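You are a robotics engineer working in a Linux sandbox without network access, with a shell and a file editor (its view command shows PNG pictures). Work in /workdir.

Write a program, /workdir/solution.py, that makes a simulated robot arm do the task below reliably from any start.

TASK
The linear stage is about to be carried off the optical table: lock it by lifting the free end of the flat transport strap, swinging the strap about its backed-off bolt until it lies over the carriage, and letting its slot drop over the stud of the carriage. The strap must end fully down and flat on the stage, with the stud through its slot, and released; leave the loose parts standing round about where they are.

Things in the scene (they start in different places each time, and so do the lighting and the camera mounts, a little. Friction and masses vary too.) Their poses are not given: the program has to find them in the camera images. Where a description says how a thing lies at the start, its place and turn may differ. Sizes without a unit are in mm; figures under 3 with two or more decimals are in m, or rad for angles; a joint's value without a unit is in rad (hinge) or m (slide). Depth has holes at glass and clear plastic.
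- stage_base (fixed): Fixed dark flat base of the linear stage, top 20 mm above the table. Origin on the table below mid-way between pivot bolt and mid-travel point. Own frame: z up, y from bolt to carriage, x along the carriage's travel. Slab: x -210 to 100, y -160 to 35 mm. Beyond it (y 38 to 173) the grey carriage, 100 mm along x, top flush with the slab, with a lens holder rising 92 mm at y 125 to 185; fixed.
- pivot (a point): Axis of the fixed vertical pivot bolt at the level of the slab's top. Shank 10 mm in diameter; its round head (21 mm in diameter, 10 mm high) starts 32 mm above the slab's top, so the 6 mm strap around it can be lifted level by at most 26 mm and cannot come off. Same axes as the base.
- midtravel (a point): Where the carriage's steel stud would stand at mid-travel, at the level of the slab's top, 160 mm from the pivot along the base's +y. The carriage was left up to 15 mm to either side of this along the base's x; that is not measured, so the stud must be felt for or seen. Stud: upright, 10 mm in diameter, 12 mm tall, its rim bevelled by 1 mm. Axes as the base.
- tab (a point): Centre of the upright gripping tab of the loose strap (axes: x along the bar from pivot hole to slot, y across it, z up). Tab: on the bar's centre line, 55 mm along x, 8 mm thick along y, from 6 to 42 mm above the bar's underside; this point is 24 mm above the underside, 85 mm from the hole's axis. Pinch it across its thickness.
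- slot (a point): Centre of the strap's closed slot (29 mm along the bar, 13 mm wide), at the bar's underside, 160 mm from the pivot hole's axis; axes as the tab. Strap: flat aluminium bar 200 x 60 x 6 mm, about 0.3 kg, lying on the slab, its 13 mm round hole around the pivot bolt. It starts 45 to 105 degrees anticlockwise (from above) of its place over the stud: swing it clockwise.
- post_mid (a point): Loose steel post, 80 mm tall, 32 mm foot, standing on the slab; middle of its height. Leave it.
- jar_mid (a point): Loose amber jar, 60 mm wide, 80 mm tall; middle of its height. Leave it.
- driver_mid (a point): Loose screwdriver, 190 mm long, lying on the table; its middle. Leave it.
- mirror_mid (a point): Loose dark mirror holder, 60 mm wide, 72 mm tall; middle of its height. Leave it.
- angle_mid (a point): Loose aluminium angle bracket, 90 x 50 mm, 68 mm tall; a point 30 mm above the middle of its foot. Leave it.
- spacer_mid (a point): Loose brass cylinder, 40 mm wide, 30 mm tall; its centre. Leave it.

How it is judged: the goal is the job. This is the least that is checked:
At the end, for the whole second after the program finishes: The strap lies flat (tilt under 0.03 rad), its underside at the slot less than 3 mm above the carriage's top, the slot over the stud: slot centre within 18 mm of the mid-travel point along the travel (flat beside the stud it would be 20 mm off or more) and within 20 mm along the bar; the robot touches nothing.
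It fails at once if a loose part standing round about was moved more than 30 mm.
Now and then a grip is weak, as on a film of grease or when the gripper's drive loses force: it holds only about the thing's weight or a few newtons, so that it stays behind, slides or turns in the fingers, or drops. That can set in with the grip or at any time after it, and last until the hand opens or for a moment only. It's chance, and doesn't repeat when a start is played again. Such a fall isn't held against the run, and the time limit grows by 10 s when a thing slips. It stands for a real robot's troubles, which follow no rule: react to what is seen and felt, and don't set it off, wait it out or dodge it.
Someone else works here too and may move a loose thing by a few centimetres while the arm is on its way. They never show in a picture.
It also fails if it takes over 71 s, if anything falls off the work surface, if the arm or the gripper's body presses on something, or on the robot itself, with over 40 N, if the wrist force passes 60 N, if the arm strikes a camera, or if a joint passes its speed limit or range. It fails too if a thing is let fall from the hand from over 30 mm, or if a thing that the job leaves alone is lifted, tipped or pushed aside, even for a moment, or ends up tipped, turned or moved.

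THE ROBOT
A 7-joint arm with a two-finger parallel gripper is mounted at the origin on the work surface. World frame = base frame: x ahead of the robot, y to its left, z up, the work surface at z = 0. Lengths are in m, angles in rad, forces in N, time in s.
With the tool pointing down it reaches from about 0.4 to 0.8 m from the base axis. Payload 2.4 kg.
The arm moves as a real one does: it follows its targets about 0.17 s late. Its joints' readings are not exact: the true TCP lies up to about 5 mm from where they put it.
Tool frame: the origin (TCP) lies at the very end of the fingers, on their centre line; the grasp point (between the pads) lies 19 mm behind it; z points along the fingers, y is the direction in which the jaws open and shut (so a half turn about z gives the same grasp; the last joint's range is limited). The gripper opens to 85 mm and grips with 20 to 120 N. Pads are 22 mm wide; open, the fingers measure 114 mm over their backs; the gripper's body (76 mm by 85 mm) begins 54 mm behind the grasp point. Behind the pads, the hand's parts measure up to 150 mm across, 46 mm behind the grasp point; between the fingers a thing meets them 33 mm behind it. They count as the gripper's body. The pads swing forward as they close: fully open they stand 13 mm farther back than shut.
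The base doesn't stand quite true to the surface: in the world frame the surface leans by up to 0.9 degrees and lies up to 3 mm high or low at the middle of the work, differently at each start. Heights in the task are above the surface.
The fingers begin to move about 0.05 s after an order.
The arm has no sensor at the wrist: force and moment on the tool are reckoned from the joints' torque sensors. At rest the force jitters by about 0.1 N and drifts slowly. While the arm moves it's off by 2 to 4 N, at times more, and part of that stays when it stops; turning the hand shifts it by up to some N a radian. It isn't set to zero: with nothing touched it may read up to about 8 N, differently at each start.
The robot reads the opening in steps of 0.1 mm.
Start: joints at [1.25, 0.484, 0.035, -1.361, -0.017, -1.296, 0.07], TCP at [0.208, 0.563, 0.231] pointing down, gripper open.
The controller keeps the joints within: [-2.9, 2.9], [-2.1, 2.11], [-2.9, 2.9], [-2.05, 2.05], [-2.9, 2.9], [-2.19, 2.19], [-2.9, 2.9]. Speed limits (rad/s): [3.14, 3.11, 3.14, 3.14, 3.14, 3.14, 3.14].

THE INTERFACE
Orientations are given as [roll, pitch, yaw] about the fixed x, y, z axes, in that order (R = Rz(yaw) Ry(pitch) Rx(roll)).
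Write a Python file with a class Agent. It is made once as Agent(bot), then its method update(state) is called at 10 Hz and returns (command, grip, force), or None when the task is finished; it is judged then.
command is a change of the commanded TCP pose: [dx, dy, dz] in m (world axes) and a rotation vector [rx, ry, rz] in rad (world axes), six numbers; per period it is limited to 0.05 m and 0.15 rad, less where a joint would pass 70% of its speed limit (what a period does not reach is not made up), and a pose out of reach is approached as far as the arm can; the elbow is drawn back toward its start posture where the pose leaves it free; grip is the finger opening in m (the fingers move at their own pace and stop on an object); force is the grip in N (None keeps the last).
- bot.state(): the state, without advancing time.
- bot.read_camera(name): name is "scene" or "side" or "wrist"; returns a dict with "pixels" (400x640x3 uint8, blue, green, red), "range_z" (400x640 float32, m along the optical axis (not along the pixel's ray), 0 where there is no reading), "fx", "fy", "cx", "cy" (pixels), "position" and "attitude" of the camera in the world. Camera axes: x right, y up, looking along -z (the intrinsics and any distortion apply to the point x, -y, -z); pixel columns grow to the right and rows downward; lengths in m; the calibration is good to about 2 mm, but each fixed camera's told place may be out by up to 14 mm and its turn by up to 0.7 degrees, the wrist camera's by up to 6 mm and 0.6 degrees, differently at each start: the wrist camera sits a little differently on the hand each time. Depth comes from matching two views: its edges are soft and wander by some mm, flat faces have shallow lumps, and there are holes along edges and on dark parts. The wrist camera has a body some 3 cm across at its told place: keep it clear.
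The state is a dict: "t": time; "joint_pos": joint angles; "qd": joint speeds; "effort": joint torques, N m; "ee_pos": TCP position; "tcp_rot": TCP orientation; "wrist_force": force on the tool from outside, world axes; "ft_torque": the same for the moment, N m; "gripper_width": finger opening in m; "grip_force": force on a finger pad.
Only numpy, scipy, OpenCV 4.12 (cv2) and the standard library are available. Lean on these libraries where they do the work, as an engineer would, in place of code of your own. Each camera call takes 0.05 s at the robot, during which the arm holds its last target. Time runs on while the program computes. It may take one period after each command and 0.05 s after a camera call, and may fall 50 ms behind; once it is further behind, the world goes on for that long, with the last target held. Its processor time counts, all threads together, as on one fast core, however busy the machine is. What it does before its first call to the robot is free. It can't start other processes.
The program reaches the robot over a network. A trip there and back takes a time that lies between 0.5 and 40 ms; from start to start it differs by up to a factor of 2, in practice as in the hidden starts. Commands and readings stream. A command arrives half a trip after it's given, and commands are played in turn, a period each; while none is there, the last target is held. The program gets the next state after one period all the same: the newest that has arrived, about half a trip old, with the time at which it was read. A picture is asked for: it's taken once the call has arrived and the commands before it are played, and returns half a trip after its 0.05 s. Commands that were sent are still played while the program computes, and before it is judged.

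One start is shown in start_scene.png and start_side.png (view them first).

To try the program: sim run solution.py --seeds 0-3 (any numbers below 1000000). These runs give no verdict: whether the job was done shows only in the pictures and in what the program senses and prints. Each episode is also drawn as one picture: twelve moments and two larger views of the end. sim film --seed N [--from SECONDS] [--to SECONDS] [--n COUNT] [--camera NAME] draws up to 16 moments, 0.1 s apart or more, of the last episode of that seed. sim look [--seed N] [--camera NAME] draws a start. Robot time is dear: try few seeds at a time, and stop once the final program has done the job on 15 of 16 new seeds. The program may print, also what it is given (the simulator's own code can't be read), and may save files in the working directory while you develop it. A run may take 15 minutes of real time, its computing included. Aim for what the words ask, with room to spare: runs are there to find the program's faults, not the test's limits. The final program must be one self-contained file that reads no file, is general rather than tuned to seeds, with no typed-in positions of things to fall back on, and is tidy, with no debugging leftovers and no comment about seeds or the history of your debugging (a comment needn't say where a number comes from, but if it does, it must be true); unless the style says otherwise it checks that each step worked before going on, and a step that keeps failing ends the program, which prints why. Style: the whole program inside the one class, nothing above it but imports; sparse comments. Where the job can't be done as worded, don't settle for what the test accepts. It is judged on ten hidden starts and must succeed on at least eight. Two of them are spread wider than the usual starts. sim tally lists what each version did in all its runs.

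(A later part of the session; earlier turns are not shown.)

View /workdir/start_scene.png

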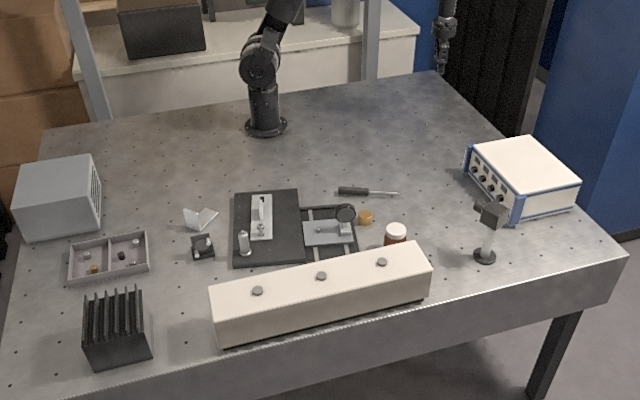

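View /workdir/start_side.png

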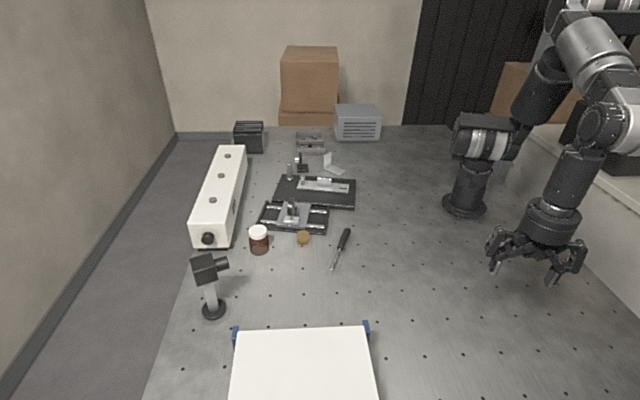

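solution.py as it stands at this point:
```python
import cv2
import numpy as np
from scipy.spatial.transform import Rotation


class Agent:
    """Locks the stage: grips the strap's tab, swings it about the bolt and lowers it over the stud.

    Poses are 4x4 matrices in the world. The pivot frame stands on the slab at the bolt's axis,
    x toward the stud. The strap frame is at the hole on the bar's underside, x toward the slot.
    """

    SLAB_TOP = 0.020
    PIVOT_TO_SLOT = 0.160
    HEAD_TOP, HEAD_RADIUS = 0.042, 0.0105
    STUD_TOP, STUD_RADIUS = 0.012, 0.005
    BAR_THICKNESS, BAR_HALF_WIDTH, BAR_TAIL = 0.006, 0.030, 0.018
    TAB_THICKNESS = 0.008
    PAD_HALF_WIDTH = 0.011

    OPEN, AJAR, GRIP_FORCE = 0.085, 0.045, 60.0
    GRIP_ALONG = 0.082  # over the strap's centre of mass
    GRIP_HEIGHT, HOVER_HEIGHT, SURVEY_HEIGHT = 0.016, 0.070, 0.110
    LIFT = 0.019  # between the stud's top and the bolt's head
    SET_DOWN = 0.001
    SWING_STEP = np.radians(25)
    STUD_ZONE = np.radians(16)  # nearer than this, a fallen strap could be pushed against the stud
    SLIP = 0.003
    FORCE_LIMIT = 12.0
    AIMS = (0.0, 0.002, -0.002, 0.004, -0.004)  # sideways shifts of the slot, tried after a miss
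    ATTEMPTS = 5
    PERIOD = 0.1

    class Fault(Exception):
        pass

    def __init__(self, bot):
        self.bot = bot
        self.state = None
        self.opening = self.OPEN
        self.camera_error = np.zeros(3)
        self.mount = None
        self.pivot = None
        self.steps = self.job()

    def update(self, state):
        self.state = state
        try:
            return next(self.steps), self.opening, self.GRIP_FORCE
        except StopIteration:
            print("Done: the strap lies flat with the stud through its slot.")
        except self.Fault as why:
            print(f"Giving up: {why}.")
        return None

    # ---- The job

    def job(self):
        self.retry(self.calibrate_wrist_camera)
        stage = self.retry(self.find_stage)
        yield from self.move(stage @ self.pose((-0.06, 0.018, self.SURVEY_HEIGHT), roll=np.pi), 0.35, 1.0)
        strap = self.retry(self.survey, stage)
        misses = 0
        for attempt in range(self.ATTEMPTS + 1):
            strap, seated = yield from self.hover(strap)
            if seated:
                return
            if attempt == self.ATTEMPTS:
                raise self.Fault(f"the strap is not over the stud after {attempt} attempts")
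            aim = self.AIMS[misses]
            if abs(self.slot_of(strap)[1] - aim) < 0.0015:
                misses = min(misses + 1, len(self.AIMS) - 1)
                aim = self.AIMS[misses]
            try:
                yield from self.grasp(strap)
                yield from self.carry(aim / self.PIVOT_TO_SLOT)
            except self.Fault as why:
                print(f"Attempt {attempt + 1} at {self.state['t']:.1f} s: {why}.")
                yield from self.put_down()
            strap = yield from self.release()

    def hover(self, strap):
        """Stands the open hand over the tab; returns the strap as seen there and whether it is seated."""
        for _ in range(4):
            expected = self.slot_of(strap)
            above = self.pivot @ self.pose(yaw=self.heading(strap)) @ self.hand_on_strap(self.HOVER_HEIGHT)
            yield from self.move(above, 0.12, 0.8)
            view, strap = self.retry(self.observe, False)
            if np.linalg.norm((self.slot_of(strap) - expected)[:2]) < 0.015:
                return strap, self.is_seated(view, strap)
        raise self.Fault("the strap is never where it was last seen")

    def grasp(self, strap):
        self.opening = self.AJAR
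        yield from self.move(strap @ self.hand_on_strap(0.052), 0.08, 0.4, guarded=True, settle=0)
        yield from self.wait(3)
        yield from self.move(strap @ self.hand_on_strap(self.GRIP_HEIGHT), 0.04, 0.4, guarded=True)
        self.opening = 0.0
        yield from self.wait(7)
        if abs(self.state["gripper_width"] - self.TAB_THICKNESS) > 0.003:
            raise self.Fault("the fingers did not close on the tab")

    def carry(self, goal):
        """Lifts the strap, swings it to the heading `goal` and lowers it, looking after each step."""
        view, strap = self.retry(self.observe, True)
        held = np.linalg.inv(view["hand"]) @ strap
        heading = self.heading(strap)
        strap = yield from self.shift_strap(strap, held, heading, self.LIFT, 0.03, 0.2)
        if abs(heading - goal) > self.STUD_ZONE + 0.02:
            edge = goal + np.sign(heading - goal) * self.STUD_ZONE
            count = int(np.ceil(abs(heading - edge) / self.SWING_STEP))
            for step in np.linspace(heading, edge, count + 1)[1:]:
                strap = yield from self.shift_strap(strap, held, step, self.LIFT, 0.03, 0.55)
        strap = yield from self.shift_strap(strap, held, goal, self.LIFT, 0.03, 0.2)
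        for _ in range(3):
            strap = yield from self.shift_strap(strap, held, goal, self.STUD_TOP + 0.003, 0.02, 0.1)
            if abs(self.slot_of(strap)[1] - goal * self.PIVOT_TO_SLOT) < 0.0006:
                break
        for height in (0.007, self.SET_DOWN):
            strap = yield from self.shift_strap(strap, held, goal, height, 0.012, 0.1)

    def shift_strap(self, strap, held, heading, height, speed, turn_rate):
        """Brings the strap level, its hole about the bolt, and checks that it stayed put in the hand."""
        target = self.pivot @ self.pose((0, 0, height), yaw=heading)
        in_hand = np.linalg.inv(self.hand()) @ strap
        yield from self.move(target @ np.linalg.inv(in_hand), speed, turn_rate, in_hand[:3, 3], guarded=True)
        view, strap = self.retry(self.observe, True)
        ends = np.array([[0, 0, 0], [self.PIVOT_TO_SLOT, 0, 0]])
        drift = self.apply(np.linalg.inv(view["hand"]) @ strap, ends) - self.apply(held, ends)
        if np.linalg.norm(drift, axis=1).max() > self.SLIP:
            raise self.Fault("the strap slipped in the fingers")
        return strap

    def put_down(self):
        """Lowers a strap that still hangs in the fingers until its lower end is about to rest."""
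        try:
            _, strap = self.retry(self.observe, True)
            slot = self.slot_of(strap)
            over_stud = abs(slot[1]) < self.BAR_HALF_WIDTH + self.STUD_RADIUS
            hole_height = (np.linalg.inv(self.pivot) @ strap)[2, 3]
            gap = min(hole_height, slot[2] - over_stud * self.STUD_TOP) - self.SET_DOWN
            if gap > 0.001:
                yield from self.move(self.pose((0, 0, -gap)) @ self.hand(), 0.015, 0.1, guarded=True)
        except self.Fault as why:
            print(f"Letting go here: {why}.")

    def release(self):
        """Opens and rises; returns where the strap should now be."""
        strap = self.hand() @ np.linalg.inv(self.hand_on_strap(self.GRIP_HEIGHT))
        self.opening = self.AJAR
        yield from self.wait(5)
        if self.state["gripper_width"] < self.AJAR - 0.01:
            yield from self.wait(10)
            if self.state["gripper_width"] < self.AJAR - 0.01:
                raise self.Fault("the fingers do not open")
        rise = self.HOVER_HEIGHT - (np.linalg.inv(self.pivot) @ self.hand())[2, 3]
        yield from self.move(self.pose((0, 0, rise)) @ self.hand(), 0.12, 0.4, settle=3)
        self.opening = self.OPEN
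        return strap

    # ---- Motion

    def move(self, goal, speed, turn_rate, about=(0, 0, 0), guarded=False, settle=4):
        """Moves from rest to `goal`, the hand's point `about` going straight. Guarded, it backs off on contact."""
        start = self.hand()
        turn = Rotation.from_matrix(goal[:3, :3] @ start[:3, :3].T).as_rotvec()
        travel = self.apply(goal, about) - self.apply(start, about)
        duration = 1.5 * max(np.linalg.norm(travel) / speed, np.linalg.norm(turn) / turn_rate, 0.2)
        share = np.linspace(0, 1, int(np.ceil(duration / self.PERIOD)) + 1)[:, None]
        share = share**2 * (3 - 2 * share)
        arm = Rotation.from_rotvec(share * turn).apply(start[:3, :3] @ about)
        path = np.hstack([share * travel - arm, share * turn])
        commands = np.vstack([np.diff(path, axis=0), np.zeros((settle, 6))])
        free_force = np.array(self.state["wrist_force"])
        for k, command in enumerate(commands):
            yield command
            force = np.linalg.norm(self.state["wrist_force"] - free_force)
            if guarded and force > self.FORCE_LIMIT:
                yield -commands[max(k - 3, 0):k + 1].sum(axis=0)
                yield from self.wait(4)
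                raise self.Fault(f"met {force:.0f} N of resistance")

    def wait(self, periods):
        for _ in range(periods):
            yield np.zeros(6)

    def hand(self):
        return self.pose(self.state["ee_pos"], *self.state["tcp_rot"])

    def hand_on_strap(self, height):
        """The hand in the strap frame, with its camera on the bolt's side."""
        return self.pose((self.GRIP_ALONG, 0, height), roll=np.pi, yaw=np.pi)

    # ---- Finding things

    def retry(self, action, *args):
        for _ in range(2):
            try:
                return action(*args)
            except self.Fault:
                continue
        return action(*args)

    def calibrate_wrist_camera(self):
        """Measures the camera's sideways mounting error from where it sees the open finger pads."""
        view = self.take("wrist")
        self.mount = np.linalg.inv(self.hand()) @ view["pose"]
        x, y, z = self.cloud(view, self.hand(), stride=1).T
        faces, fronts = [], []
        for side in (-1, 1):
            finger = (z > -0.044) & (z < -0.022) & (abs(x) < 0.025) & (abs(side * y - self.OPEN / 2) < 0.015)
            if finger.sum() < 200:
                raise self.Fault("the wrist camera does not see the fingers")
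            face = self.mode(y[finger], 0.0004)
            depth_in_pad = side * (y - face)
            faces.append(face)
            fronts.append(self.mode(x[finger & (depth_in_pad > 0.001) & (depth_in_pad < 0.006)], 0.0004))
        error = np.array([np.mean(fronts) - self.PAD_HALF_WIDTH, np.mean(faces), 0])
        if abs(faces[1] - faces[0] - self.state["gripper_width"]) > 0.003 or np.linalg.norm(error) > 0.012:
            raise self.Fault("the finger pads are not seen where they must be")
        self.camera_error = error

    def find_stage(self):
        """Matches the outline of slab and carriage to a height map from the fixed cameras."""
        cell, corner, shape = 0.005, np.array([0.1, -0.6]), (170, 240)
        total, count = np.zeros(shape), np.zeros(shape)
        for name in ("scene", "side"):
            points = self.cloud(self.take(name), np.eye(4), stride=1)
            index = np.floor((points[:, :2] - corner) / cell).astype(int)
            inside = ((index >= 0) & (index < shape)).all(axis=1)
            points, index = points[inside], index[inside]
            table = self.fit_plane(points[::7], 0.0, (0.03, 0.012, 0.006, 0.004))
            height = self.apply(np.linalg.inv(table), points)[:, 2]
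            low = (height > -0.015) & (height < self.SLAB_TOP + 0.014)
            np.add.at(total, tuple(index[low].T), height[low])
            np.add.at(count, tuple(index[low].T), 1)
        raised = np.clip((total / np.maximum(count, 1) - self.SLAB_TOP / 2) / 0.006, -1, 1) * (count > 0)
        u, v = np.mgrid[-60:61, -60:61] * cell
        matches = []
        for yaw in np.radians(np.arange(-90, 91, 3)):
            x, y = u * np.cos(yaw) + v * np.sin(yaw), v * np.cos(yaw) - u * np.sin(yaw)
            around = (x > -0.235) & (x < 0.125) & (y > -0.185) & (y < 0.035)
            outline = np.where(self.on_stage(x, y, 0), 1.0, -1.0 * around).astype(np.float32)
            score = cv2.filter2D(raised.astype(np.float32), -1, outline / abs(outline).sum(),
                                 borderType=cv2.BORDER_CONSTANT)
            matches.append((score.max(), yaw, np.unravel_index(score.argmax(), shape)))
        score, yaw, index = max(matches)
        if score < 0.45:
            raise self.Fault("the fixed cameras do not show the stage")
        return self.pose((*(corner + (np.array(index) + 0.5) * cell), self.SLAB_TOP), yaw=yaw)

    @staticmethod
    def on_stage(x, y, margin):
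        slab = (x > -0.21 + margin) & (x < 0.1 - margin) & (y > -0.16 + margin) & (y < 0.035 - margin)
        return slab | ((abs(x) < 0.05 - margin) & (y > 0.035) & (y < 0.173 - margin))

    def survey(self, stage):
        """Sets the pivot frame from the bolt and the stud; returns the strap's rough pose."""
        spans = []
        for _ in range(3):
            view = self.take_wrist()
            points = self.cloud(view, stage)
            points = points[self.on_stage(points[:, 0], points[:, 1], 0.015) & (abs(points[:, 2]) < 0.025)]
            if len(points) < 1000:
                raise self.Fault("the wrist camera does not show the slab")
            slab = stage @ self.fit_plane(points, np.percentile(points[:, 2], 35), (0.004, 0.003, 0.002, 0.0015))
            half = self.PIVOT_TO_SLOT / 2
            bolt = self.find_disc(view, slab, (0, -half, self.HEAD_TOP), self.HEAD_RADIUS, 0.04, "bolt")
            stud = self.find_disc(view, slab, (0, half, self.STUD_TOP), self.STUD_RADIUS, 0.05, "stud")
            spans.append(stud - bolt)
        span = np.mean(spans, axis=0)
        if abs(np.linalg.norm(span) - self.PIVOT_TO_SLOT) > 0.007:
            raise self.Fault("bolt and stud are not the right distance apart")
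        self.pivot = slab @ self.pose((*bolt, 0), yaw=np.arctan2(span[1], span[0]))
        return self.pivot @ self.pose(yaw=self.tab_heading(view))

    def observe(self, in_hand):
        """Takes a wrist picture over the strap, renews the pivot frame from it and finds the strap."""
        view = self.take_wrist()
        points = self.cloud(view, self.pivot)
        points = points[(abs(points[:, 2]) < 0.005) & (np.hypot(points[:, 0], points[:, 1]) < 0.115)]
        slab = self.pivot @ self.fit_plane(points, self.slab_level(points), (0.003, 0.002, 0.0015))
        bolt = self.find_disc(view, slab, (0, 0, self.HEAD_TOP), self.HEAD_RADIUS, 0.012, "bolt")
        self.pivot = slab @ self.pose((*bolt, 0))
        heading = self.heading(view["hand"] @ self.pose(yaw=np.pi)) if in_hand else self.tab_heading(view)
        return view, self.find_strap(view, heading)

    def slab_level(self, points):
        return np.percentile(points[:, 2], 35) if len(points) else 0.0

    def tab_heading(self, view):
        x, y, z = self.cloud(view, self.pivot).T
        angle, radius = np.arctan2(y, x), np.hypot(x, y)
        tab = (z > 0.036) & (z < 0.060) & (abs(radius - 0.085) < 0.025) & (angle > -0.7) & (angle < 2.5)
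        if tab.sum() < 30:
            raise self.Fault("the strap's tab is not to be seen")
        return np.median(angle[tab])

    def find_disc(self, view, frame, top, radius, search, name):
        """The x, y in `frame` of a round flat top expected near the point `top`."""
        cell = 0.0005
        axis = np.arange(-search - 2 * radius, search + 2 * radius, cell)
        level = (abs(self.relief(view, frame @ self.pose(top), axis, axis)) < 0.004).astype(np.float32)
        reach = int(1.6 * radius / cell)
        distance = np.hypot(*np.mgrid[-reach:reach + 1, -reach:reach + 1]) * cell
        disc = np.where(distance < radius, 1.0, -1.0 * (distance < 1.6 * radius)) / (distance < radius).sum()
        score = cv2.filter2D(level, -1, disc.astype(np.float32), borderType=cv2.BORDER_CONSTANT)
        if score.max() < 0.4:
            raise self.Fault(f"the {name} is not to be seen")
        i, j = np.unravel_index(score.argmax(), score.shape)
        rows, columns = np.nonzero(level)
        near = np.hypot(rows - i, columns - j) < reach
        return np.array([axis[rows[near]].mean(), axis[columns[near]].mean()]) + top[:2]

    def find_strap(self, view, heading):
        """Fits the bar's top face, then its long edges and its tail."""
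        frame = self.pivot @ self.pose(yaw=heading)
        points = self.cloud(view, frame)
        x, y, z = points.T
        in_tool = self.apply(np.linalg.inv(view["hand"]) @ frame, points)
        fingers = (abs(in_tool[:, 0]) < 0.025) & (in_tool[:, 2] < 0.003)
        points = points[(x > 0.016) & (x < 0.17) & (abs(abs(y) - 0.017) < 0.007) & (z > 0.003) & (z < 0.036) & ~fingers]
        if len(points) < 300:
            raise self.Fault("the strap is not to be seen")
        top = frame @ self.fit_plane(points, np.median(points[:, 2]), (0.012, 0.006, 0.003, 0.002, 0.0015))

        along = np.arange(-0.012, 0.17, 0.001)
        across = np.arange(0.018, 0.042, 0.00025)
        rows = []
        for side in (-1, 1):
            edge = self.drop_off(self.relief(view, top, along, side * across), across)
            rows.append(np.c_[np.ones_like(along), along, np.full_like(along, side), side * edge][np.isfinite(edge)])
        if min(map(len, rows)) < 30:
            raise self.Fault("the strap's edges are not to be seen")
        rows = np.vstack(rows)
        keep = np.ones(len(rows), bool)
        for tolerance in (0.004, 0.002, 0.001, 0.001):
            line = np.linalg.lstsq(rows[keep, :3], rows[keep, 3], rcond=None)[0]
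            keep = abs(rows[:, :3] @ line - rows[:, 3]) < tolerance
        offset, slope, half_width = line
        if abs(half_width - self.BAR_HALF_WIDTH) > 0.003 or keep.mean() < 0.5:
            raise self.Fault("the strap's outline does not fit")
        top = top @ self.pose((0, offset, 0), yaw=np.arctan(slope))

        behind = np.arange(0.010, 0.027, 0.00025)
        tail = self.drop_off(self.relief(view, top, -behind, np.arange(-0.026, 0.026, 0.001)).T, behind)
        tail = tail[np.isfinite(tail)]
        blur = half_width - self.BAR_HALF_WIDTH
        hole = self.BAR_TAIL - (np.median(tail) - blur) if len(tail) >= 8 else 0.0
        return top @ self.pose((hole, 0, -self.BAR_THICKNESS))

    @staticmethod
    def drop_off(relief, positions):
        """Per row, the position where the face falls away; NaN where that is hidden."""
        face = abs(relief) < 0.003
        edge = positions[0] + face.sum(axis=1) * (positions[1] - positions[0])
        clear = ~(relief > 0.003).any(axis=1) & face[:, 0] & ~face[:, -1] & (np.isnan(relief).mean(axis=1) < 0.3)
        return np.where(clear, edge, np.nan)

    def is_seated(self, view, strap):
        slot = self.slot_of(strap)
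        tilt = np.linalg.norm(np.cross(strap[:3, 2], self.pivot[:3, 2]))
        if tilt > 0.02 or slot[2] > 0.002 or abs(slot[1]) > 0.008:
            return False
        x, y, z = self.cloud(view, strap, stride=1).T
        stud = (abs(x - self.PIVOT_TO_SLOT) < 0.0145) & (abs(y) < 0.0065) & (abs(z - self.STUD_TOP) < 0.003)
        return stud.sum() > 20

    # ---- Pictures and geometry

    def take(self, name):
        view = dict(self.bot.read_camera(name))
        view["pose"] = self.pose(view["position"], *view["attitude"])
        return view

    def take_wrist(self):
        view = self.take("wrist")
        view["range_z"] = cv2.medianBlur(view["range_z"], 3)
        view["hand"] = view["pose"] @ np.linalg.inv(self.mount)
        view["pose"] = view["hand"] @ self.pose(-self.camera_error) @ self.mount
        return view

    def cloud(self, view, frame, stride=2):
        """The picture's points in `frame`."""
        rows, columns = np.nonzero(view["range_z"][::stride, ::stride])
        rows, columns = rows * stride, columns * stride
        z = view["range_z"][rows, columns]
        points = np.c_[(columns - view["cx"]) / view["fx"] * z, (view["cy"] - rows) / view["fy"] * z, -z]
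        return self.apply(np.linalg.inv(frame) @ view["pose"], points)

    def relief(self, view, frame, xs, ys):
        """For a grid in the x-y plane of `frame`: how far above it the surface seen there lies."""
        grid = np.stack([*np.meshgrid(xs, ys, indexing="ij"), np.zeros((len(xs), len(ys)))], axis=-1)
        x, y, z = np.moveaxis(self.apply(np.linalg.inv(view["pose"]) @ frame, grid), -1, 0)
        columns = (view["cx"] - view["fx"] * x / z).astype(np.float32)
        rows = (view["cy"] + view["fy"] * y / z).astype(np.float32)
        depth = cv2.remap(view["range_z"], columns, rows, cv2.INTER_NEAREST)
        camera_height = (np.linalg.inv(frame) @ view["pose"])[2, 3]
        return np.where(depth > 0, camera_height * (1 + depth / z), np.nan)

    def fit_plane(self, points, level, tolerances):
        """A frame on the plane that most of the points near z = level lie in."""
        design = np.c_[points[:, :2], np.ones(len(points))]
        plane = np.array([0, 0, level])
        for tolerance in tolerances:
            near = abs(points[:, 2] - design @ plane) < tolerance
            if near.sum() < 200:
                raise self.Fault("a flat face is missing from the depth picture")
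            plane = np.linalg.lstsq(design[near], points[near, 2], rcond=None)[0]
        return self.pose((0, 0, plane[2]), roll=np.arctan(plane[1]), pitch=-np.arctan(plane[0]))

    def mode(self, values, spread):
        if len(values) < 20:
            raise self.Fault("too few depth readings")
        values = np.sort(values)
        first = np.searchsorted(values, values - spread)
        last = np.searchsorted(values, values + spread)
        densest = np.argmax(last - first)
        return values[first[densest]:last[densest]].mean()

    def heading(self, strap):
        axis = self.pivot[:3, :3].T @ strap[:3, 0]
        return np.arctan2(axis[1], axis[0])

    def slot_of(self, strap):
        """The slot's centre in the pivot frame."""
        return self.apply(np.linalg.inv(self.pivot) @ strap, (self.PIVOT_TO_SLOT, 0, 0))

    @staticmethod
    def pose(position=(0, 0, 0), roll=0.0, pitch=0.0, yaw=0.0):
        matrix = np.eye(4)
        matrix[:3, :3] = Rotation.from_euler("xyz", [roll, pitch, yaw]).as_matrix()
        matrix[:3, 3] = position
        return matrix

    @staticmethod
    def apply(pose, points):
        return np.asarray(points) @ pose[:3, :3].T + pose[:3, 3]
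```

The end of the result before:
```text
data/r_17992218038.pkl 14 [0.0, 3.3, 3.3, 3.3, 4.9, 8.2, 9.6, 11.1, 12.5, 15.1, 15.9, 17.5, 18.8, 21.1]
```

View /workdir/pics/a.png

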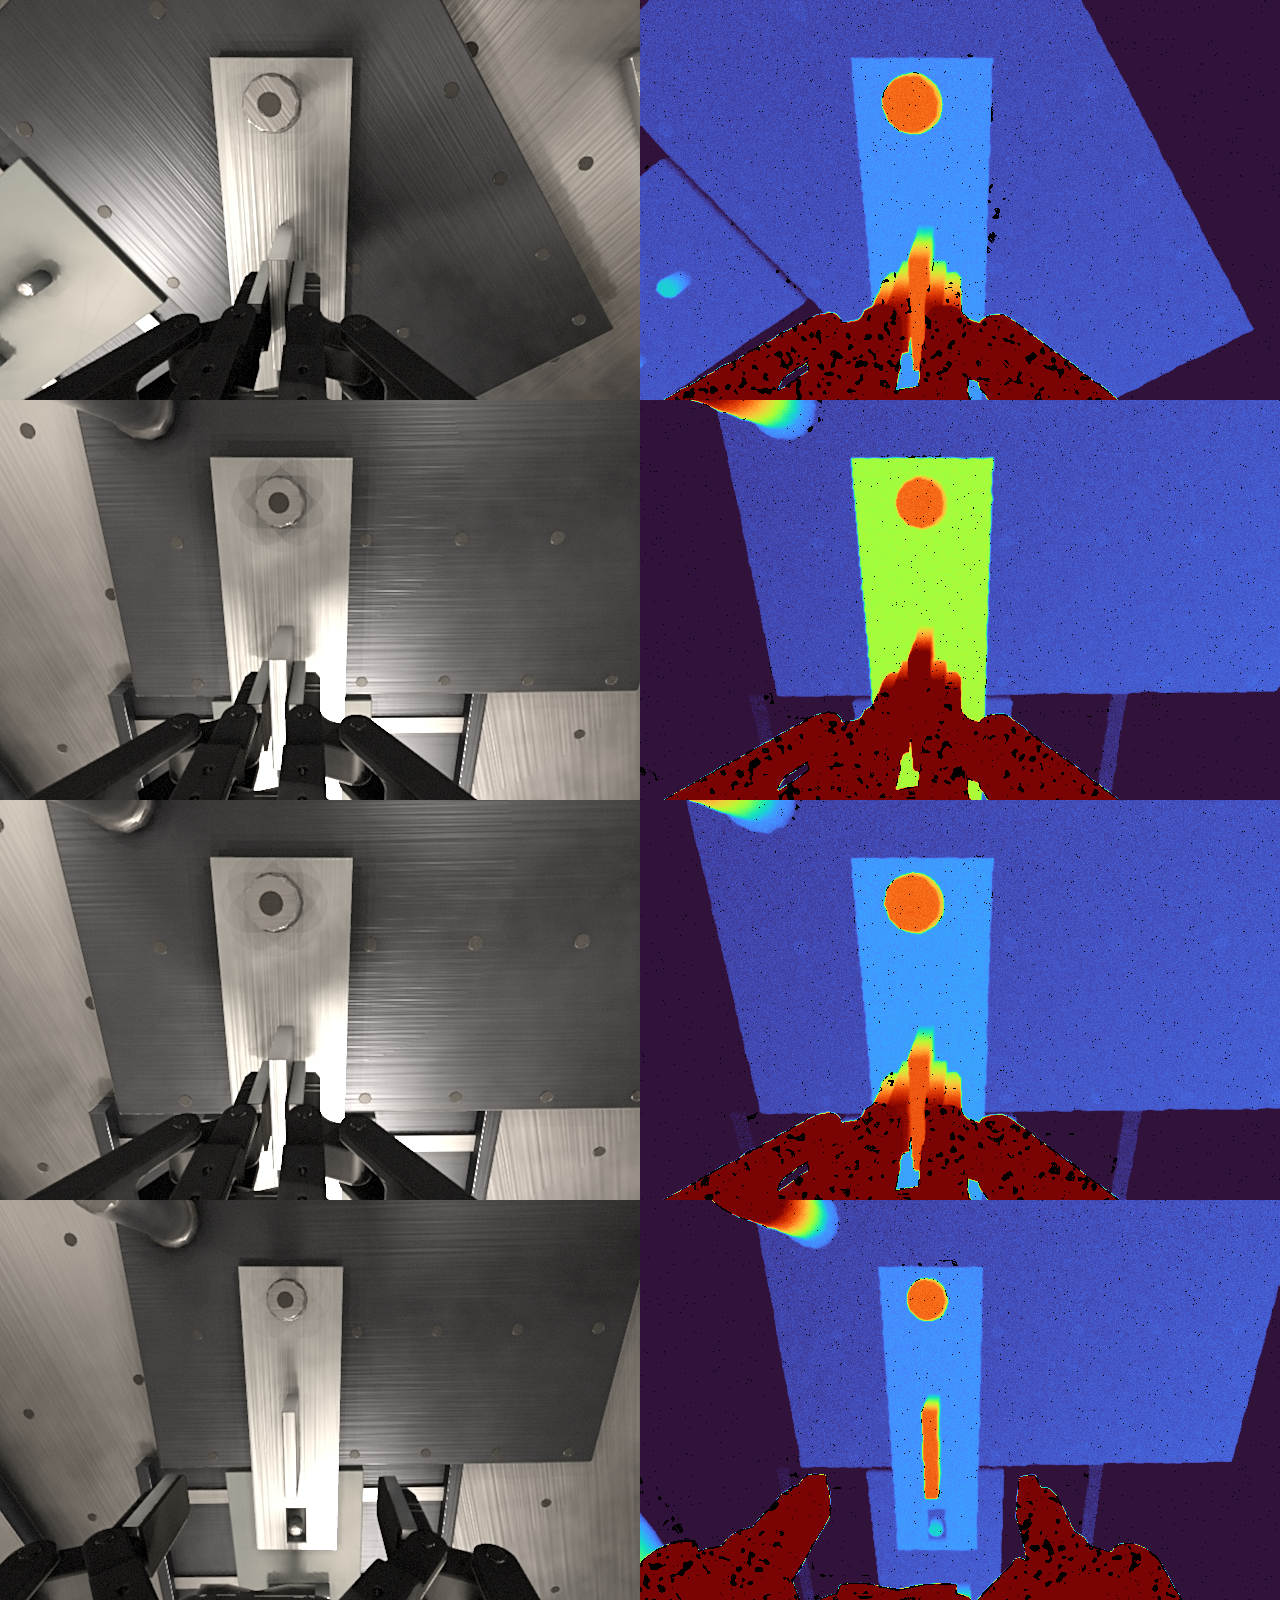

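```bash
cd /workdir; python3 - <<'E'
s=open('solution.py').read()
s=s.replace('''        yield from self.move(strap @ self.hand_on_strap(0.052), 0.08, 0.4, guarded=True, settle=0)
        yield from self.wait(3)
        yield from self.move(strap @ self.hand_on_strap(self.GRIP_HEIGHT), 0.04, 0.4, guarded=True)
''','''        yield from self.move(strap @ self.hand_on_strap(self.CLEAR_HEIGHT), 0.08, 0.4, guarded=True)
        _, seen = self.retry(self.observe, True)
        if np.linalg.norm(self.slot_of(seen) - self.slot_of(strap)) > 0.01:
            raise self.Fault("the strap has been moved")
        yield from self.move(seen @ self.hand_on_strap(self.GRIP_HEIGHT), 0.04, 0.4, guarded=True)
''')
s=s.replace("GRIP_HEIGHT, HOVER_HEIGHT, SURVEY_HEIGHT = 0.016, 0.070, 0.110","GRIP_HEIGHT, CLEAR_HEIGHT, HOVER_HEIGHT, SURVEY_HEIGHT = 0.016, 0.050, 0.070, 0.110")
s=s.replace("def observe(self, in_hand):","def observe(self, under_hand):").replace("if in_hand else self.tab_heading","if under_hand else self.tab_heading")
open('solution.py','w').write(s)
E
cat solution.py dbg_tail.py > dbg.py
cat dbg.py - > dbgA.py <<'E'
B2=Agent
class Agent(B2):
    def survey(s,stage):
        r=super().survey(stage); s.pivot=s.pivot@s.pose(yaw=-0.004/.16); return r
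E
sim run dbgA.py --seeds 3
```

```bash
cd /workdir; sleep 1; sim run dbg.py --seeds 10-15 | cut -c1-190
```

```text
seed 3: ran (34.87 s, 0.13 s of it while the program computed)
  peaks (forces smoothed over 0.04 s; joint_speed as a share of its limit): {'wrist_N': 11.66, 'joint_speed': 0.21}
  printed:
    camerr [-0.75  1.63  0.  ] pivot [ 615.05 -180.36   15.97] stud dir 99.8
    5.7 H hd 73.09 hole [ 0.25 -0.21  0.01] slot [152.87   0.06] inhand [81.7   0.61 69.29] [ 1.15 69.52] piv [ 613.91 -181.25   15.86] dF 4.7 w 85.0
    6.5 I hd 73.17 hole [ 0.12 -0.14  0.01] slot [153.     0.04] inhand [82.22 -0.68 49.96] [-0.4  49.98] piv [ 614.06 -181.03   15.81] dF 2.8 w 45.0
    9.0 I hd 73.10 hole [ 0.19 -0.18  0.05] slot [152.91   0.2 ] inhand [81.88 -0.05 16.83] [-0.24 16.48] piv [ 614.2  -181.01   15.76] dF 3.5 w 6.8
    10.4 I hd 73.13 hole [-0.32 -0.42 19.32] slot [152.69  19.19] inhand [81.97 -0.03 16.8 ] [-0.15 16.48] piv [ 614.17 -180.9    15.72] dF 2.3 w 6.8
    11.9 I hd 54.01 hole [ 0.48  0.67 18.86] slot [130.12  19.24] inhand [81.83  0.02 16.81] [-0.26 16.47] piv [ 614.58 -181.12   15.93] dF 2.1 w 6.8
    13.3 I hd 35.02 hole [ 0.51  0.24 18.19] slot [92.05 18.61] inhand [81.87  0.06 16.83] [-0.37 16.49] piv [ 614.97 -181.33   16.1 ] dF 2.6 w 6.8
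    14.8 I hd 16.03 hole [ 0.46  0.25 18.92] slot [44.43 19.13] inhand [81.85  0.1  16.8 ] [-0.29 16.54] piv [ 615.39 -181.65   16.23] dF 2.9 w 6.8
    17.3 I hd -0.01 hole [-0.46 -0.14 19.05] slot [-0.16 19.3 ] inhand [81.93  0.09 16.85] [-0.2  16.49] piv [ 615.52 -181.85   16.21] dF 5.6 w 6.8
    18.2 I hd 0.01 hole [-0.2   0.44 15.31] slot [ 0.48 15.23] inhand [82.13  0.03 16.8 ] [-0.2  16.51] piv [ 615.44 -181.73   16.17] dF 1.7 w 6.8
    Attempt 1 at 19.7 s: met 13 N of resistance.
    19.7 I hd 0.14 hole [-0.09 -0.53  9.31] slot [-0.14 11.92] inhand [81.6  -0.1  18.17] [ 0.08 15.13] piv [ 615.57 -181.74   16.14] dF 15.0 w 6.8
    22.0 H hd 0.18 hole [ 0.32 -0.78  1.2 ] slot [-0.28 11.99] inhand [81.55 -0.65 69.46] [-0.42 58.62] piv [ 615.67 -181.63   16.07] dF 3.3 w 85.0
    22.8 I hd 0.24 hole [ 0.58 -0.76  1.18] slot [-0.08 12.06] inhand [82.04  0.03 50.15] [ 0.28 49.95] piv [ 615.56 -182.     15.92] dF 2.4 w 45.0
    25.3 I hd 0.13 hole [ 0.35 -0.92  1.14] slot [-0.57 12.01] inhand [82.09  0.12 16.1 ] [-0.22 16.13] piv [ 615.48 -181.93   15.93] dF 1.7 w 6.8
    26.6 I hd 0.16 hole [ 0.24  0.17 18.56] slot [ 0.62 18.7 ] inhand [81.77  0.04 16.15] [-0.18 16.15] piv [ 615.49 -181.78   16.08] dF 11.5 w 6.8
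    27.5 I hd 0.73 hole [ 0.06  0.01 19.13] slot [ 2.04 19.09] inhand [81.7   0.01 16.17] [-0.22 16.12] piv [ 615.64 -181.66   16.07] dF 1.3 w 6.8
    28.4 I hd 0.69 hole [-0.21 -0.05 15.15] slot [ 1.87 15.16] inhand [81.78  0.06 16.15] [-0.28 16.15] piv [ 615.51 -181.67   16.08] dF 1.8 w 6.8
    29.9 I hd 0.72 hole [-0.3   0.1   6.85] slot [2.1  6.91] inhand [82.07  0.07 16.19] [-0.2  16.11] piv [ 615.57 -181.65   16.08] dF 2.9 w 6.8
    31.2 I hd 0.78 hole [ 0.05 -0.02  0.99] slot [2.17 0.96] inhand [81.84  0.02 16.18] [ 0.   16.14] piv [ 615.51 -181.69   16.09] dF 2.0 w 6.8
    33.5 H hd 0.80 hole [ 0.31 -0.17  0.02] slot [2.08 0.03] inhand [81.37 -0.25 70.61] [-0.13 70.64] piv [ 615.74 -181.57   16.05] dF 2.7 w 85.0
    Done: the strap lies flat with the stud through its slot.
seed 3 drawn, picture: /workdir/pics/film_7_3.png
1 run
```

```text
seed 10: ran (23.16 s, 0.16 s of it while the program computed)
  peaks (forces smoothed over 0.04 s; joint_speed as a share of its limit): {'wrist_N': 2.95, 'joint_speed': 0.18}
  printed:
    camerr [-4.68 -2.23  0.  ] pivot [580.33 -79.95  14.94] stud dir 76.9
    5.2 H hd 65.69 hole [ 0.41 -0.15 -0.01] slot [145.66   0.05] inhand [80.99  0.86 69.48] [ 2.1  69.71] piv [578.4  -81.01  15.03] dF 3.6 w 85.0
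    6.0 I hd 65.63 hole [ 0.31 -0.05 -0.  ] slot [145.69  -0.01] inhand [81.92 -0.29 49.75] [-0.46 49.82] piv [578.38 -80.94  14.91] dF 2.5 w 45.0
    8.5 I hd 65.67 hole [ 0.75 -0.32  0.1 ] slot [145.47   0.19] inhand [81.76 -0.22 16.83] [-0.1  16.52] piv [578.23 -80.89  14.75] dF 2.6 w 7.0
    9.9 I hd 65.71 hole [-0.13 -0.3  19.23] slot [145.53  19.09] inhand [81.68 -0.29 16.81] [-0.06 16.56] piv [578.35 -80.6   14.76] dF 6.7 w 7.0
    11.6 I hd 40.77 hole [ 0.41  0.6  18.34] slot [105.08  18.99] inhand [82.1  -0.23 16.85] [-0.26 16.52] piv [578.81 -81.17  14.95] dF 5.8 w 7.0
    13.2 I hd 16.06 hole [ 0.59  0.46 18.72] slot [44.73 19.09] inhand [81.84 -0.22 16.86] [-0.07 16.56] piv [579.17 -81.71  15.01] dF 2.1 w 7.0
    15.9 I hd -0.06 hole [ 0.16 -0.21 19.34] slot [-0.37 19.54] inhand [81.71 -0.19 16.84] [-0.15 16.58] piv [579.27 -81.98  14.9 ] dF 3.6 w 7.0
    16.7 I hd -0.03 hole [-0.28  0.35 15.38] slot [ 0.28 15.43] inhand [81.71 -0.21 16.85] [-0.22 16.56] piv [579.18 -81.85  14.86] dF 1.7 w 7.0
    18.3 I hd 0.15 hole [-0.15  0.09  6.58] slot [0.5  6.46] inhand [81.81 -0.29 16.85] [ 0.11 16.58] piv [579.16 -81.85  14.8 ] dF 1.4 w 7.0
    19.4 I hd -0.14 hole [-0.09 -0.15  1.39] slot [-0.53  1.4 ] inhand [81.94 -0.17 16.83] [-0.15 16.57] piv [579.04 -81.81  14.77] dF 1.8 w 7.0
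    21.8 H hd 0.06 hole [ 0.08 -0.38  0.04] slot [-0.22  0.02] inhand [81.99 -0.41 70.59] [ 0.15 70.67] piv [579.4  -81.89  14.84] dF 4.6 w 85.0
    Done: the strap lies flat with the stud through its slot.
seed 11: ran (24.64 s, 0.15 s of it while the program computed)
  peaks (forces smoothed over 0.04 s; joint_speed as a share of its limit): {'wrist_N': 3.5, 'joint_speed': 0.18}
  printed:
    camerr [-6.06  2.85  0.  ] pivot [591.63 -58.74  13.18] stud dir 75.4
    5.2 H hd 71.99 hole [0.29 0.03 0.03] slot [152.19   0.02] inhand [80.45 -0.75 70.51] [ 0.26 70.08] piv [590.38 -58.32  12.2 ] dF 4.5 w 85.0
    6.0 I hd 72.00 hole [0.27 0.02 0.02] slot [152.19   0.04] inhand [82.16 -0.63 49.65] [-0.63 49.7 ] piv [590.56 -58.03  12.16] dF 3.0 w 45.0
    8.5 I hd 72.05 hole [-0.24  0.21  0.12] slot [152.42   0.25] inhand [81.77  0.29 16.63] [ 0.43 16.32] piv [590.76 -57.57  12.12] dF 4.4 w 7.0
    9.9 I hd 71.93 hole [ 0.15 -0.32 19.26] slot [151.79  19.25] inhand [81.78  0.42 16.65] [ 0.23 16.29] piv [590.72 -57.76  12.07] dF 4.0 w 7.0
    11.3 I hd 53.41 hole [ 0.11  0.31 18.84] slot [128.77  18.49] inhand [81.89  0.45 16.65] [ 0.36 16.31] piv [590.8  -57.89  12.22] dF 3.9 w 7.0
    12.6 I hd 34.74 hole [ 0.42  0.35 18.36] slot [91.53 18.13] inhand [81.81  0.42 16.69] [ 0.4  16.27] piv [590.96 -58.02  12.32] dF 3.2 w 7.0
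    14.0 I hd 16.01 hole [-0.13 -0.04 18.91] slot [44.07 18.49] inhand [81.88  0.47 16.69] [ 0.48 16.32] piv [590.94 -57.99  12.34] dF 2.7 w 7.0
    16.5 I hd -0.11 hole [-0.04 -0.49 19.35] slot [-0.81 18.83] inhand [81.89  0.51 16.66] [ 0.26 16.4 ] piv [590.96 -57.96  12.22] dF 4.4 w 7.0
    17.4 I hd 0.13 hole [-0.19  0.52 15.28] slot [ 0.88 15.36] inhand [81.82  0.39 16.66] [ 0.54 16.34] piv [591.06 -57.97  12.18] dF 1.5 w 7.0
    18.2 I hd -0.16 hole [ 0.05 -0.12 15.  ] slot [-0.57 14.9 ] inhand [81.79  0.47 16.63] [ 0.16 16.41] piv [591.07 -57.91  12.15] dF 1.7 w 7.0
    19.7 I hd 0.12 hole [-0.09  0.2   6.82] slot [0.52 6.9 ] inhand [81.75  0.38 16.68] [ 0.4  16.33] piv [591.09 -57.89  12.12] dF 2.8 w 7.0
    20.9 I hd -0.00 hole [-0.17 -0.05  1.19] slot [-0.06  1.14] inhand [81.85  0.4  16.65] [ 0.41 16.33] piv [591.1  -57.79  12.12] dF 2.2 w 7.0
    23.3 H hd 0.01 hole [0.09 0.09 0.06] slot [ 0.11 -0.01] inhand [81.81  0.89 71.08] [ 0.88 71.11] piv [590.8  -57.65  12.01] dF 2.0 w 85.0
    Done: the strap lies flat with the stud through its slot.
seed 12: ran (39.6 s, 0.13 s of it while the program computed)
  peaks (forces smoothed over 0.04 s; joint_speed as a share of its limit): {'wrist_N': 11.61, 'joint_speed': 0.17}
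  printed:
    camerr [0.89 1.02 0.  ] pivot [603.47  10.08  21.63] stud dir 79.6
    5.0 H hd 75.91 hole [ 0.31 -0.15  0.02] slot [155.04   0.01] inhand [80.74  0.03 70.08] [ 1.55 70.  ] piv [602.17   9.54  21.75] dF 5.7 w 85.0
    5.8 I hd 75.89 hole [ 0.28 -0.16  0.02] slot [155.02   0.05] inhand [82.35 -0.49 49.08] [-0.58 49.23] piv [602.21   9.6   21.73] dF 2.6 w 45.0
    8.2 I hd 75.78 hole [0.41 0.04 0.14] slot [155.14   0.3 ] inhand [81.78  0.04 16.47] [-0.24 16.2 ] piv [602.22   9.59  21.7 ] dF 3.7 w 7.7
    9.7 I hd 75.71 hole [ 0.32  0.07 -0.01] slot [155.12   0.11] inhand [81.24 -0.06 35.84] [-0.57 35.32] piv [602.21   9.68  21.64] dF 3.5 w 7.2
    Attempt 1 at 9.7 s: the strap slipped in the fingers.
    9.7 I hd 75.75 hole [ 0.26  0.11 -0.03] slot [155.18   0.2 ] inhand [81.23 -0.01 35.92] [-0.43 35.29] piv [602.31   9.67  21.65] dF 0.0 w 7.2
    11.9 H hd 75.73 hole [0.37 0.05 0.04] slot [155.11   0.02] inhand [81.38 -0.26 70.65] [-0.74 70.58] piv [602.22   9.69  21.54] dF 3.3 w 85.0
    12.8 I hd 75.78 hole [ 0.33 -0.22  0.02] slot [154.87   0.05] inhand [82.43 -0.07 49.98] [ 0.12 49.99] piv [602.2    9.71  21.59] dF 1.6 w 45.0
    15.2 I hd 75.67 hole [ 0.3  -0.16 -0.  ] slot [154.86   0.14] inhand [81.75  0.15 16.08] [-0.23 15.88] piv [602.18   9.68  21.65] dF 2.8 w 6.8
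    Attempt 2 at 16.1 s: met 13 N of resistance.
    16.1 I hd 75.71 hole [ 0.38 -0.23  0.19] slot [154.82   0.3 ] inhand [81.84  0.02 16.08] [-0.2  15.95] piv [602.2    9.67  21.65] dF 15.3 w 6.8
    18.4 H hd 75.68 hole [ 0.37 -0.24  0.02] slot [154.79   0.04] inhand [81.69 -0.47 71.  ] [-0.73 70.84] piv [602.17   9.76  21.53] dF 2.2 w 85.0
    19.3 I hd 75.67 hole [ 0.29 -0.22  0.04] slot [154.8    0.02] inhand [82.05  0.06 49.94] [-0.04 49.92] piv [602.23   9.77  21.57] dF 2.2 w 45.0
    21.7 I hd 75.60 hole [ 0.61 -0.22 -0.02] slot [154.75   0.17] inhand [81.99  0.15 15.9 ] [-0.03 15.74] piv [602.18   9.54  21.64] dF 2.6 w 6.8
    Attempt 3 at 22.7 s: met 13 N of resistance.
    22.7 I hd 75.56 hole [0.42 0.06 0.13] slot [155.01   0.25] inhand [82.04  0.08 15.86] [-0.2  15.85] piv [602.27   9.68  21.64] dF 14.3 w 6.8
    25.0 H hd 75.52 hole [0.49 0.02 0.04] slot [154.94   0.03] inhand [81.17 -0.3  70.92] [-0.69 70.77] piv [602.19   9.78  21.52] dF 1.9 w 85.0
    25.9 I hd 75.43 hole [0.39 0.04 0.05] slot [154.89   0.03] inhand [82.29  0.03 49.99] [-0.3 50. ] piv [602.22   9.72  21.56] dF 3.7 w 45.0
    28.3 I hd 75.31 hole [ 0.3  -0.43  0.01] slot [154.34   0.14] inhand [82.47  0.16 15.84] [-0.11 15.72] piv [602.22   9.65  21.64] dF 3.4 w 6.8
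    Attempt 4 at 29.3 s: met 13 N of resistance.
    29.3 I hd 75.37 hole [0.5  0.08 0.05] slot [154.89   0.27] inhand [82.24  0.03 15.86] [-0.07 15.81] piv [602.2    9.63  21.64] dF 13.5 w 6.8
    31.6 H hd 75.34 hole [0.55 0.04 0.05] slot [154.83  -0.01] inhand [81.21 -0.32 70.98] [-0.51 70.84] piv [602.09   9.76  21.51] dF 2.1 w 85.0
    32.5 I hd 75.21 hole [ 0.29 -0.22  0.  ] slot [154.48   0.06] inhand [82.44 -0.12 49.94] [-0.48 49.87] piv [602.16   9.8   21.57] dF 3.0 w 45.0
    34.9 I hd 75.22 hole [ 0.52 -0.24  0.02] slot [154.46   0.12] inhand [82.1   0.13 15.81] [ 0.11 15.8 ] piv [602.21   9.65  21.64] dF 2.0 w 6.8
    Attempt 5 at 35.9 s: met 14 N of resistance.
    35.9 I hd 75.15 hole [0.58 0.02 0.09] slot [154.68   0.28] inhand [82.11  0.06 15.82] [-0.1  15.85] piv [602.15   9.64  21.64] dF 13.9 w 6.8
    38.2 H hd 75.02 hole [0.4  0.05 0.03] slot [154.61   0.01] inhand [81.19 -0.08 71.1 ] [-0.62 70.91] piv [602.23   9.78  21.52] dF 3.1 w 85.0
    Giving up: the strap is not over the stud after 5 attempts.
seed 13: ran (41.57 s, 0.19 s of it while the program computed)
  peaks (forces smoothed over 0.04 s; joint_speed as a share of its limit): {'wrist_N': 12.25, 'joint_speed': 0.16}
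  printed:
    camerr [-1.26  4.27  0.  ] pivot [597.49  40.6   20.53] stud dir 86.2
    5.2 H hd 88.86 hole [0.3  0.02 0.04] slot [159.99  -0.03] inhand [80.4  -0.22 71.22] [ 0.81 71.06] piv [595.53  40.01  19.38] dF 6.6 w 85.0
    6.0 I hd 88.83 hole [ 0.22 -0.19  0.06] slot [159.78  -0.  ] inhand [82.26 -0.66 49.52] [-0.62 49.69] piv [595.42  40.28  19.34] dF 2.1 w 45.0
    8.5 I hd 88.72 hole [-0.41  0.06  0.04] slot [160.02   0.1 ] inhand [81.79  0.33 16.1 ] [ 0.04 15.92] piv [595.34  40.63  19.27] dF 3.5 w 6.8
    9.9 I hd 88.64 hole [-0.04 -0.1  14.92] slot [159.86  15.48] inhand [81.64  0.46 20.55] [-0.05 19.73] piv [595.41  40.58  19.27] dF 5.1 w 6.5
    Attempt 1 at 9.9 s: the strap slipped in the fingers.
    9.9 I hd 88.72 hole [ 0.12 -0.19 14.98] slot [159.77  15.47] inhand [81.62  0.41 20.54] [ 0.12 19.77] piv [595.35  40.49  19.27] dF 0.0 w 6.5
    14.1 H hd 88.77 hole [-0.14 -0.41 -0.  ] slot [159.56   0.03] inhand [82.42  0.65 70.58] [ 0.43 70.44] piv [595.56  40.32  19.28] dF 3.4 w 85.0
    15.0 I hd 88.75 hole [ 0.06 -0.22 -0.01] slot [159.74  -0.01] inhand [81.5  -0.38 50.25] [-0.42 50.23] piv [595.39  40.29  19.25] dF 5.2 w 45.0
    17.4 I hd 88.64 hole [-0.57 -0.2  -0.01] slot [159.76   0.11] inhand [81.93  0.31 15.94] [ 0.02 15.88] piv [595.33  40.75  19.22] dF 2.9 w 6.8
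    Attempt 2 at 18.3 s: met 15 N of resistance.
    18.3 I hd 88.69 hole [-0.41 -0.25  0.12] slot [159.7    0.23] inhand [82.09  0.32 15.97] [ 0.22 15.94] piv [595.3   40.75  19.22] dF 15.1 w 6.8
    20.6 H hd 88.63 hole [-0.59 -0.14 -0.01] slot [159.82   0.  ] inhand [82.27  0.8  70.6 ] [ 0.58 70.46] piv [595.58  40.23  19.27] dF 2.2 w 85.0
    21.5 I hd 88.70 hole [-0.45 -0.22  0.03] slot [159.73   0.03] inhand [81.76 -0.04 50.26] [ 0.08 50.25] piv [595.44  40.39  19.25] dF 1.8 w 45.0
    23.9 I hd 88.66 hole [-1.   -0.44 -0.03] slot [159.51   0.1 ] inhand [82.14  0.27 15.97] [ 0.17 15.84] piv [595.35  40.77  19.21] dF 2.5 w 6.8
    Attempt 3 at 24.8 s: met 15 N of resistance.
    24.8 I hd 88.66 hole [-1.02 -0.19  0.07] slot [159.77   0.1 ] inhand [82.04  0.32 15.93] [ 0.25 15.99] piv [595.28  40.74  19.22] dF 16.3 w 6.8
    27.1 H hd 88.64 hole [-1.01  0.34  0.03] slot [160.3  -0. ] inhand [81.84  1.01 70.56] [ 0.95 70.49] piv [595.62  40.24  19.26] dF 1.7 w 85.0
    28.0 I hd 88.64 hole [-1.03  0.1   0.01] slot [160.05  -0.02] inhand [81.84  0.38 50.31] [ 0.23 50.24] piv [595.4   40.4   19.24] dF 2.8 w 45.0
    30.4 I hd 88.72 hole [-1.3   0.07  0.01] slot [160.03   0.1 ] inhand [81.94  0.1  15.89] [ 0.29 15.81] piv [595.33  40.74  19.21] dF 4.9 w 6.8
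    Attempt 4 at 31.3 s: met 15 N of resistance.
    31.3 I hd 88.71 hole [-1.38  0.32 -0.01] slot [160.28   0.11] inhand [82.11  0.1  15.89] [ 0.34 15.93] piv [595.34  40.83  19.22] dF 15.2 w 6.8
    33.7 H hd 88.73 hole [-1.27  0.33 -0.03] slot [160.29  -0.  ] inhand [81.77  1.11 70.66] [ 1.56 70.5 ] piv [595.58  40.25  19.28] dF 3.0 w 85.0
    34.5 I hd 88.64 hole [-1.28  0.03  0.  ] slot [159.99   0.04] inhand [81.94  0.66 50.22] [ 0.21 50.21] piv [595.4   40.38  19.23] dF 3.5 w 45.0
    37.0 I hd 88.79 hole [-1.32  0.06  0.  ] slot [160.02   0.08] inhand [81.83 -0.   15.87] [ 0.32 15.83] piv [595.26  40.69  19.22] dF 4.1 w 6.8
    Attempt 5 at 37.8 s: met 15 N of resistance.
    37.8 I hd 88.81 hole [-1.29  0.31  0.06] slot [160.28   0.11] inhand [81.91 -0.07 15.86] [ 0.42 15.97] piv [595.25  40.73  19.21] dF 15.4 w 6.8
    40.2 H hd 88.81 hole [-1.34  0.59 -0.01] slot [160.55   0.01] inhand [81.69  1.04 70.6 ] [ 1.71 70.48] piv [595.66  40.27  19.28] dF 2.5 w 85.0
    Giving up: the strap is not over the stud after 5 attempts.
seed 14: ran (23.02 s, 0.13 s of it while the program computed)
  peaks (forces smoothed over 0.04 s; joint_speed as a share of its limit): {'wrist_N': 3.74, 'joint_speed': 0.2}
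  printed:
    camerr [-3.76  2.94  0.  ] pivot [ 562.24 -169.01   18.96] stud dir 105.9
    5.7 H hd 51.08 hole [ 0.26 -0.18  0.04] slot [124.31   0.01] inhand [81.48  0.8  69.65] [ 1.83 70.08] piv [ 561.74 -170.33   19.2 ] dF 3.8 w 85.0
    6.5 I hd 51.11 hole [0.36 0.07 0.07] slot [124.61  -0.04] inhand [82.74 -0.75 49.14] [-0.53 49.49] piv [ 561.78 -170.11   19.1 ] dF 4.4 w 45.0
    8.9 I hd 51.16 hole [ 0.13 -0.31  0.04] slot [124.31   0.19] inhand [81.97 -0.1  16.99] [ 0.01 16.44] piv [ 561.78 -169.9    18.99] dF 1.8 w 6.8
    10.4 I hd 51.09 hole [-0.04 -0.3  19.28] slot [124.19  19.05] inhand [81.8  -0.07 16.95] [-0.16 16.56] piv [ 561.72 -169.95   18.95] dF 5.8 w 6.8
    11.8 I hd 33.60 hole [ 0.71  0.78 18.46] slot [89.33 19.04] inhand [81.88 -0.04 16.95] [-0.07 16.49] piv [ 562.11 -170.27   19.14] dF 3.0 w 6.8
    13.1 I hd 15.96 hole [ 0.31 -0.21 18.6 ] slot [43.79 18.83] inhand [82.06  0.03 16.96] [-0.22 16.58] piv [ 562.45 -170.59   19.28] dF 3.8 w 6.8
    15.7 I hd 0.04 hole [-0.22 -0.18 19.29] slot [-0.08 19.43] inhand [81.91  0.04 16.92] [-0.01 16.58] piv [ 562.49 -170.75   19.27] dF 4.3 w 6.8
    16.5 I hd -0.11 hole [ 0.33  0.66 15.08] slot [ 0.34 15.16] inhand [81.83  0.02 16.96] [-0.31 16.52] piv [ 562.56 -170.78   19.24] dF 1.6 w 6.8
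    18.1 I hd 0.11 hole [-0.3  -0.03  6.63] slot [0.28 6.71] inhand [81.98 -0.06 16.97] [-0.08 16.48] piv [ 562.4  -170.6    19.19] dF 2.6 w 6.8
    19.3 I hd -0.07 hole [ 0.05 -0.03  1.33] slot [-0.22  1.24] inhand [81.89 -0.02 16.98] [-0.22 16.52] piv [ 562.46 -170.59   19.17] dF 1.6 w 6.8
    21.7 H hd -0.03 hole [ 0.29 -0.11  0.07] slot [-0.18 -0.04] inhand [81.72 -0.01 70.64] [-0.12 70.69] piv [ 562.62 -170.86   19.12] dF 2.9 w 85.0
    Done: the strap lies flat with the stud through its slot.
seed 15: ran (26.06 s, 0.14 s of it while the program computed)
  peaks (forces smoothed over 0.04 s; joint_speed as a share of its limit): {'wrist_N': 4.55, 'joint_speed': 0.18}
  printed:
    camerr [ 0.11 -3.92  0.  ] pivot [609.17 -53.34  16.59] stud dir 71.6
    5.6 H hd 95.81 hole [0.31 0.31 0.03] slot [159.49   0.  ] inhand [79.99  0.46 70.6 ] [ 1.01 70.16] piv [607.32 -54.21  16.1 ] dF 3.9 w 85.0
    6.4 I hd 95.87 hole [ 0.51 -0.14  0.04] slot [159.02   0.04] inhand [82.74 -0.64 49.59] [-0.36 49.69] piv [607.39 -54.23  16.03] dF 2.6 w 45.0
    8.9 I hd 95.67 hole [0.18 0.04 0.07] slot [159.26   0.21] inhand [82.66  0.12 15.95] [-0.4  15.86] piv [607.99 -54.13  15.96] dF 3.8 w 6.6
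    10.3 I hd 95.69 hole [ 0.38 -0.83 19.45] slot [158.38  19.23] inhand [82.64  0.07 15.94] [-0.39 15.89] piv [607.55 -54.24  15.97] dF 2.4 w 6.6
    11.8 I hd 75.69 hole [-0.25  0.5  19.13] slot [155.53  19.33] inhand [82.5   0.14 15.94] [-0.45 15.89] piv [608.12 -54.06  16.17] dF 4.3 w 6.6
    13.2 I hd 55.86 hole [ 0.15  0.74 17.96] slot [133.17  18.41] inhand [82.54  0.16 15.98] [-0.47 15.85] piv [608.6 -54.1  16.3] dF 3.1 w 6.6
    14.7 I hd 35.91 hole [-0.01  0.35 19.05] slot [94.19 19.09] inhand [82.54  0.22 15.92] [-0.48 15.95] piv [609.06 -54.15  16.38] dF 3.7 w 6.6
    16.1 I hd 16.01 hole [-0.1   0.1  18.95] slot [44.24 19.18] inhand [82.6   0.2  15.97] [-0.4  15.93] piv [609.46 -54.41  16.39] dF 2.6 w 6.6
    18.7 I hd -0.05 hole [-0.09 -0.1  19.26] slot [-0.23 19.28] inhand [82.7   0.22 15.97] [-0.46 15.98] piv [609.62 -54.55  16.26] dF 2.3 w 6.6
    19.5 I hd -0.02 hole [-0.05  0.46 15.24] slot [ 0.41 15.34] inhand [82.54  0.21 15.98] [-0.5  15.92] piv [609.6  -54.58  16.23] dF 1.6 w 6.6
    21.1 I hd 0.03 hole [-0.19  0.06  6.8 ] slot [0.15 6.73] inhand [82.69  0.22 15.97] [-0.4  15.93] piv [609.55 -54.56  16.17] dF 3.3 w 6.6
    22.4 I hd 0.02 hole [ 0.2  -0.19  1.36] slot [-0.13  1.37] inhand [82.56  0.18 15.97] [-0.38 15.9 ] piv [609.53 -54.56  16.14] dF 2.1 w 6.6
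    24.7 H hd 0.10 hole [-0.01 -0.47  0.  ] slot [-0.19  0.  ] inhand [81.72 -0.42 70.57] [-0.79 70.64] piv [609.84 -54.21  16.2 ] dF 4.0 w 85.0
    Done: the strap lies flat with the stud through its slot.
seed 10 drawn, picture: /workdir/pics/film_13_10.png
seed 11 drawn, picture: /workdir/pics/film_13_11.png
seed 12 drawn, picture: /workdir/pics/film_13_12.png
seed 13 drawn, picture: /workdir/pics/film_13_13.png
seed 14 drawn, picture: /workdir/pics/film_13_14.png
seed 15 drawn, picture: /workdir/pics/film_13_15.png
6 run
```

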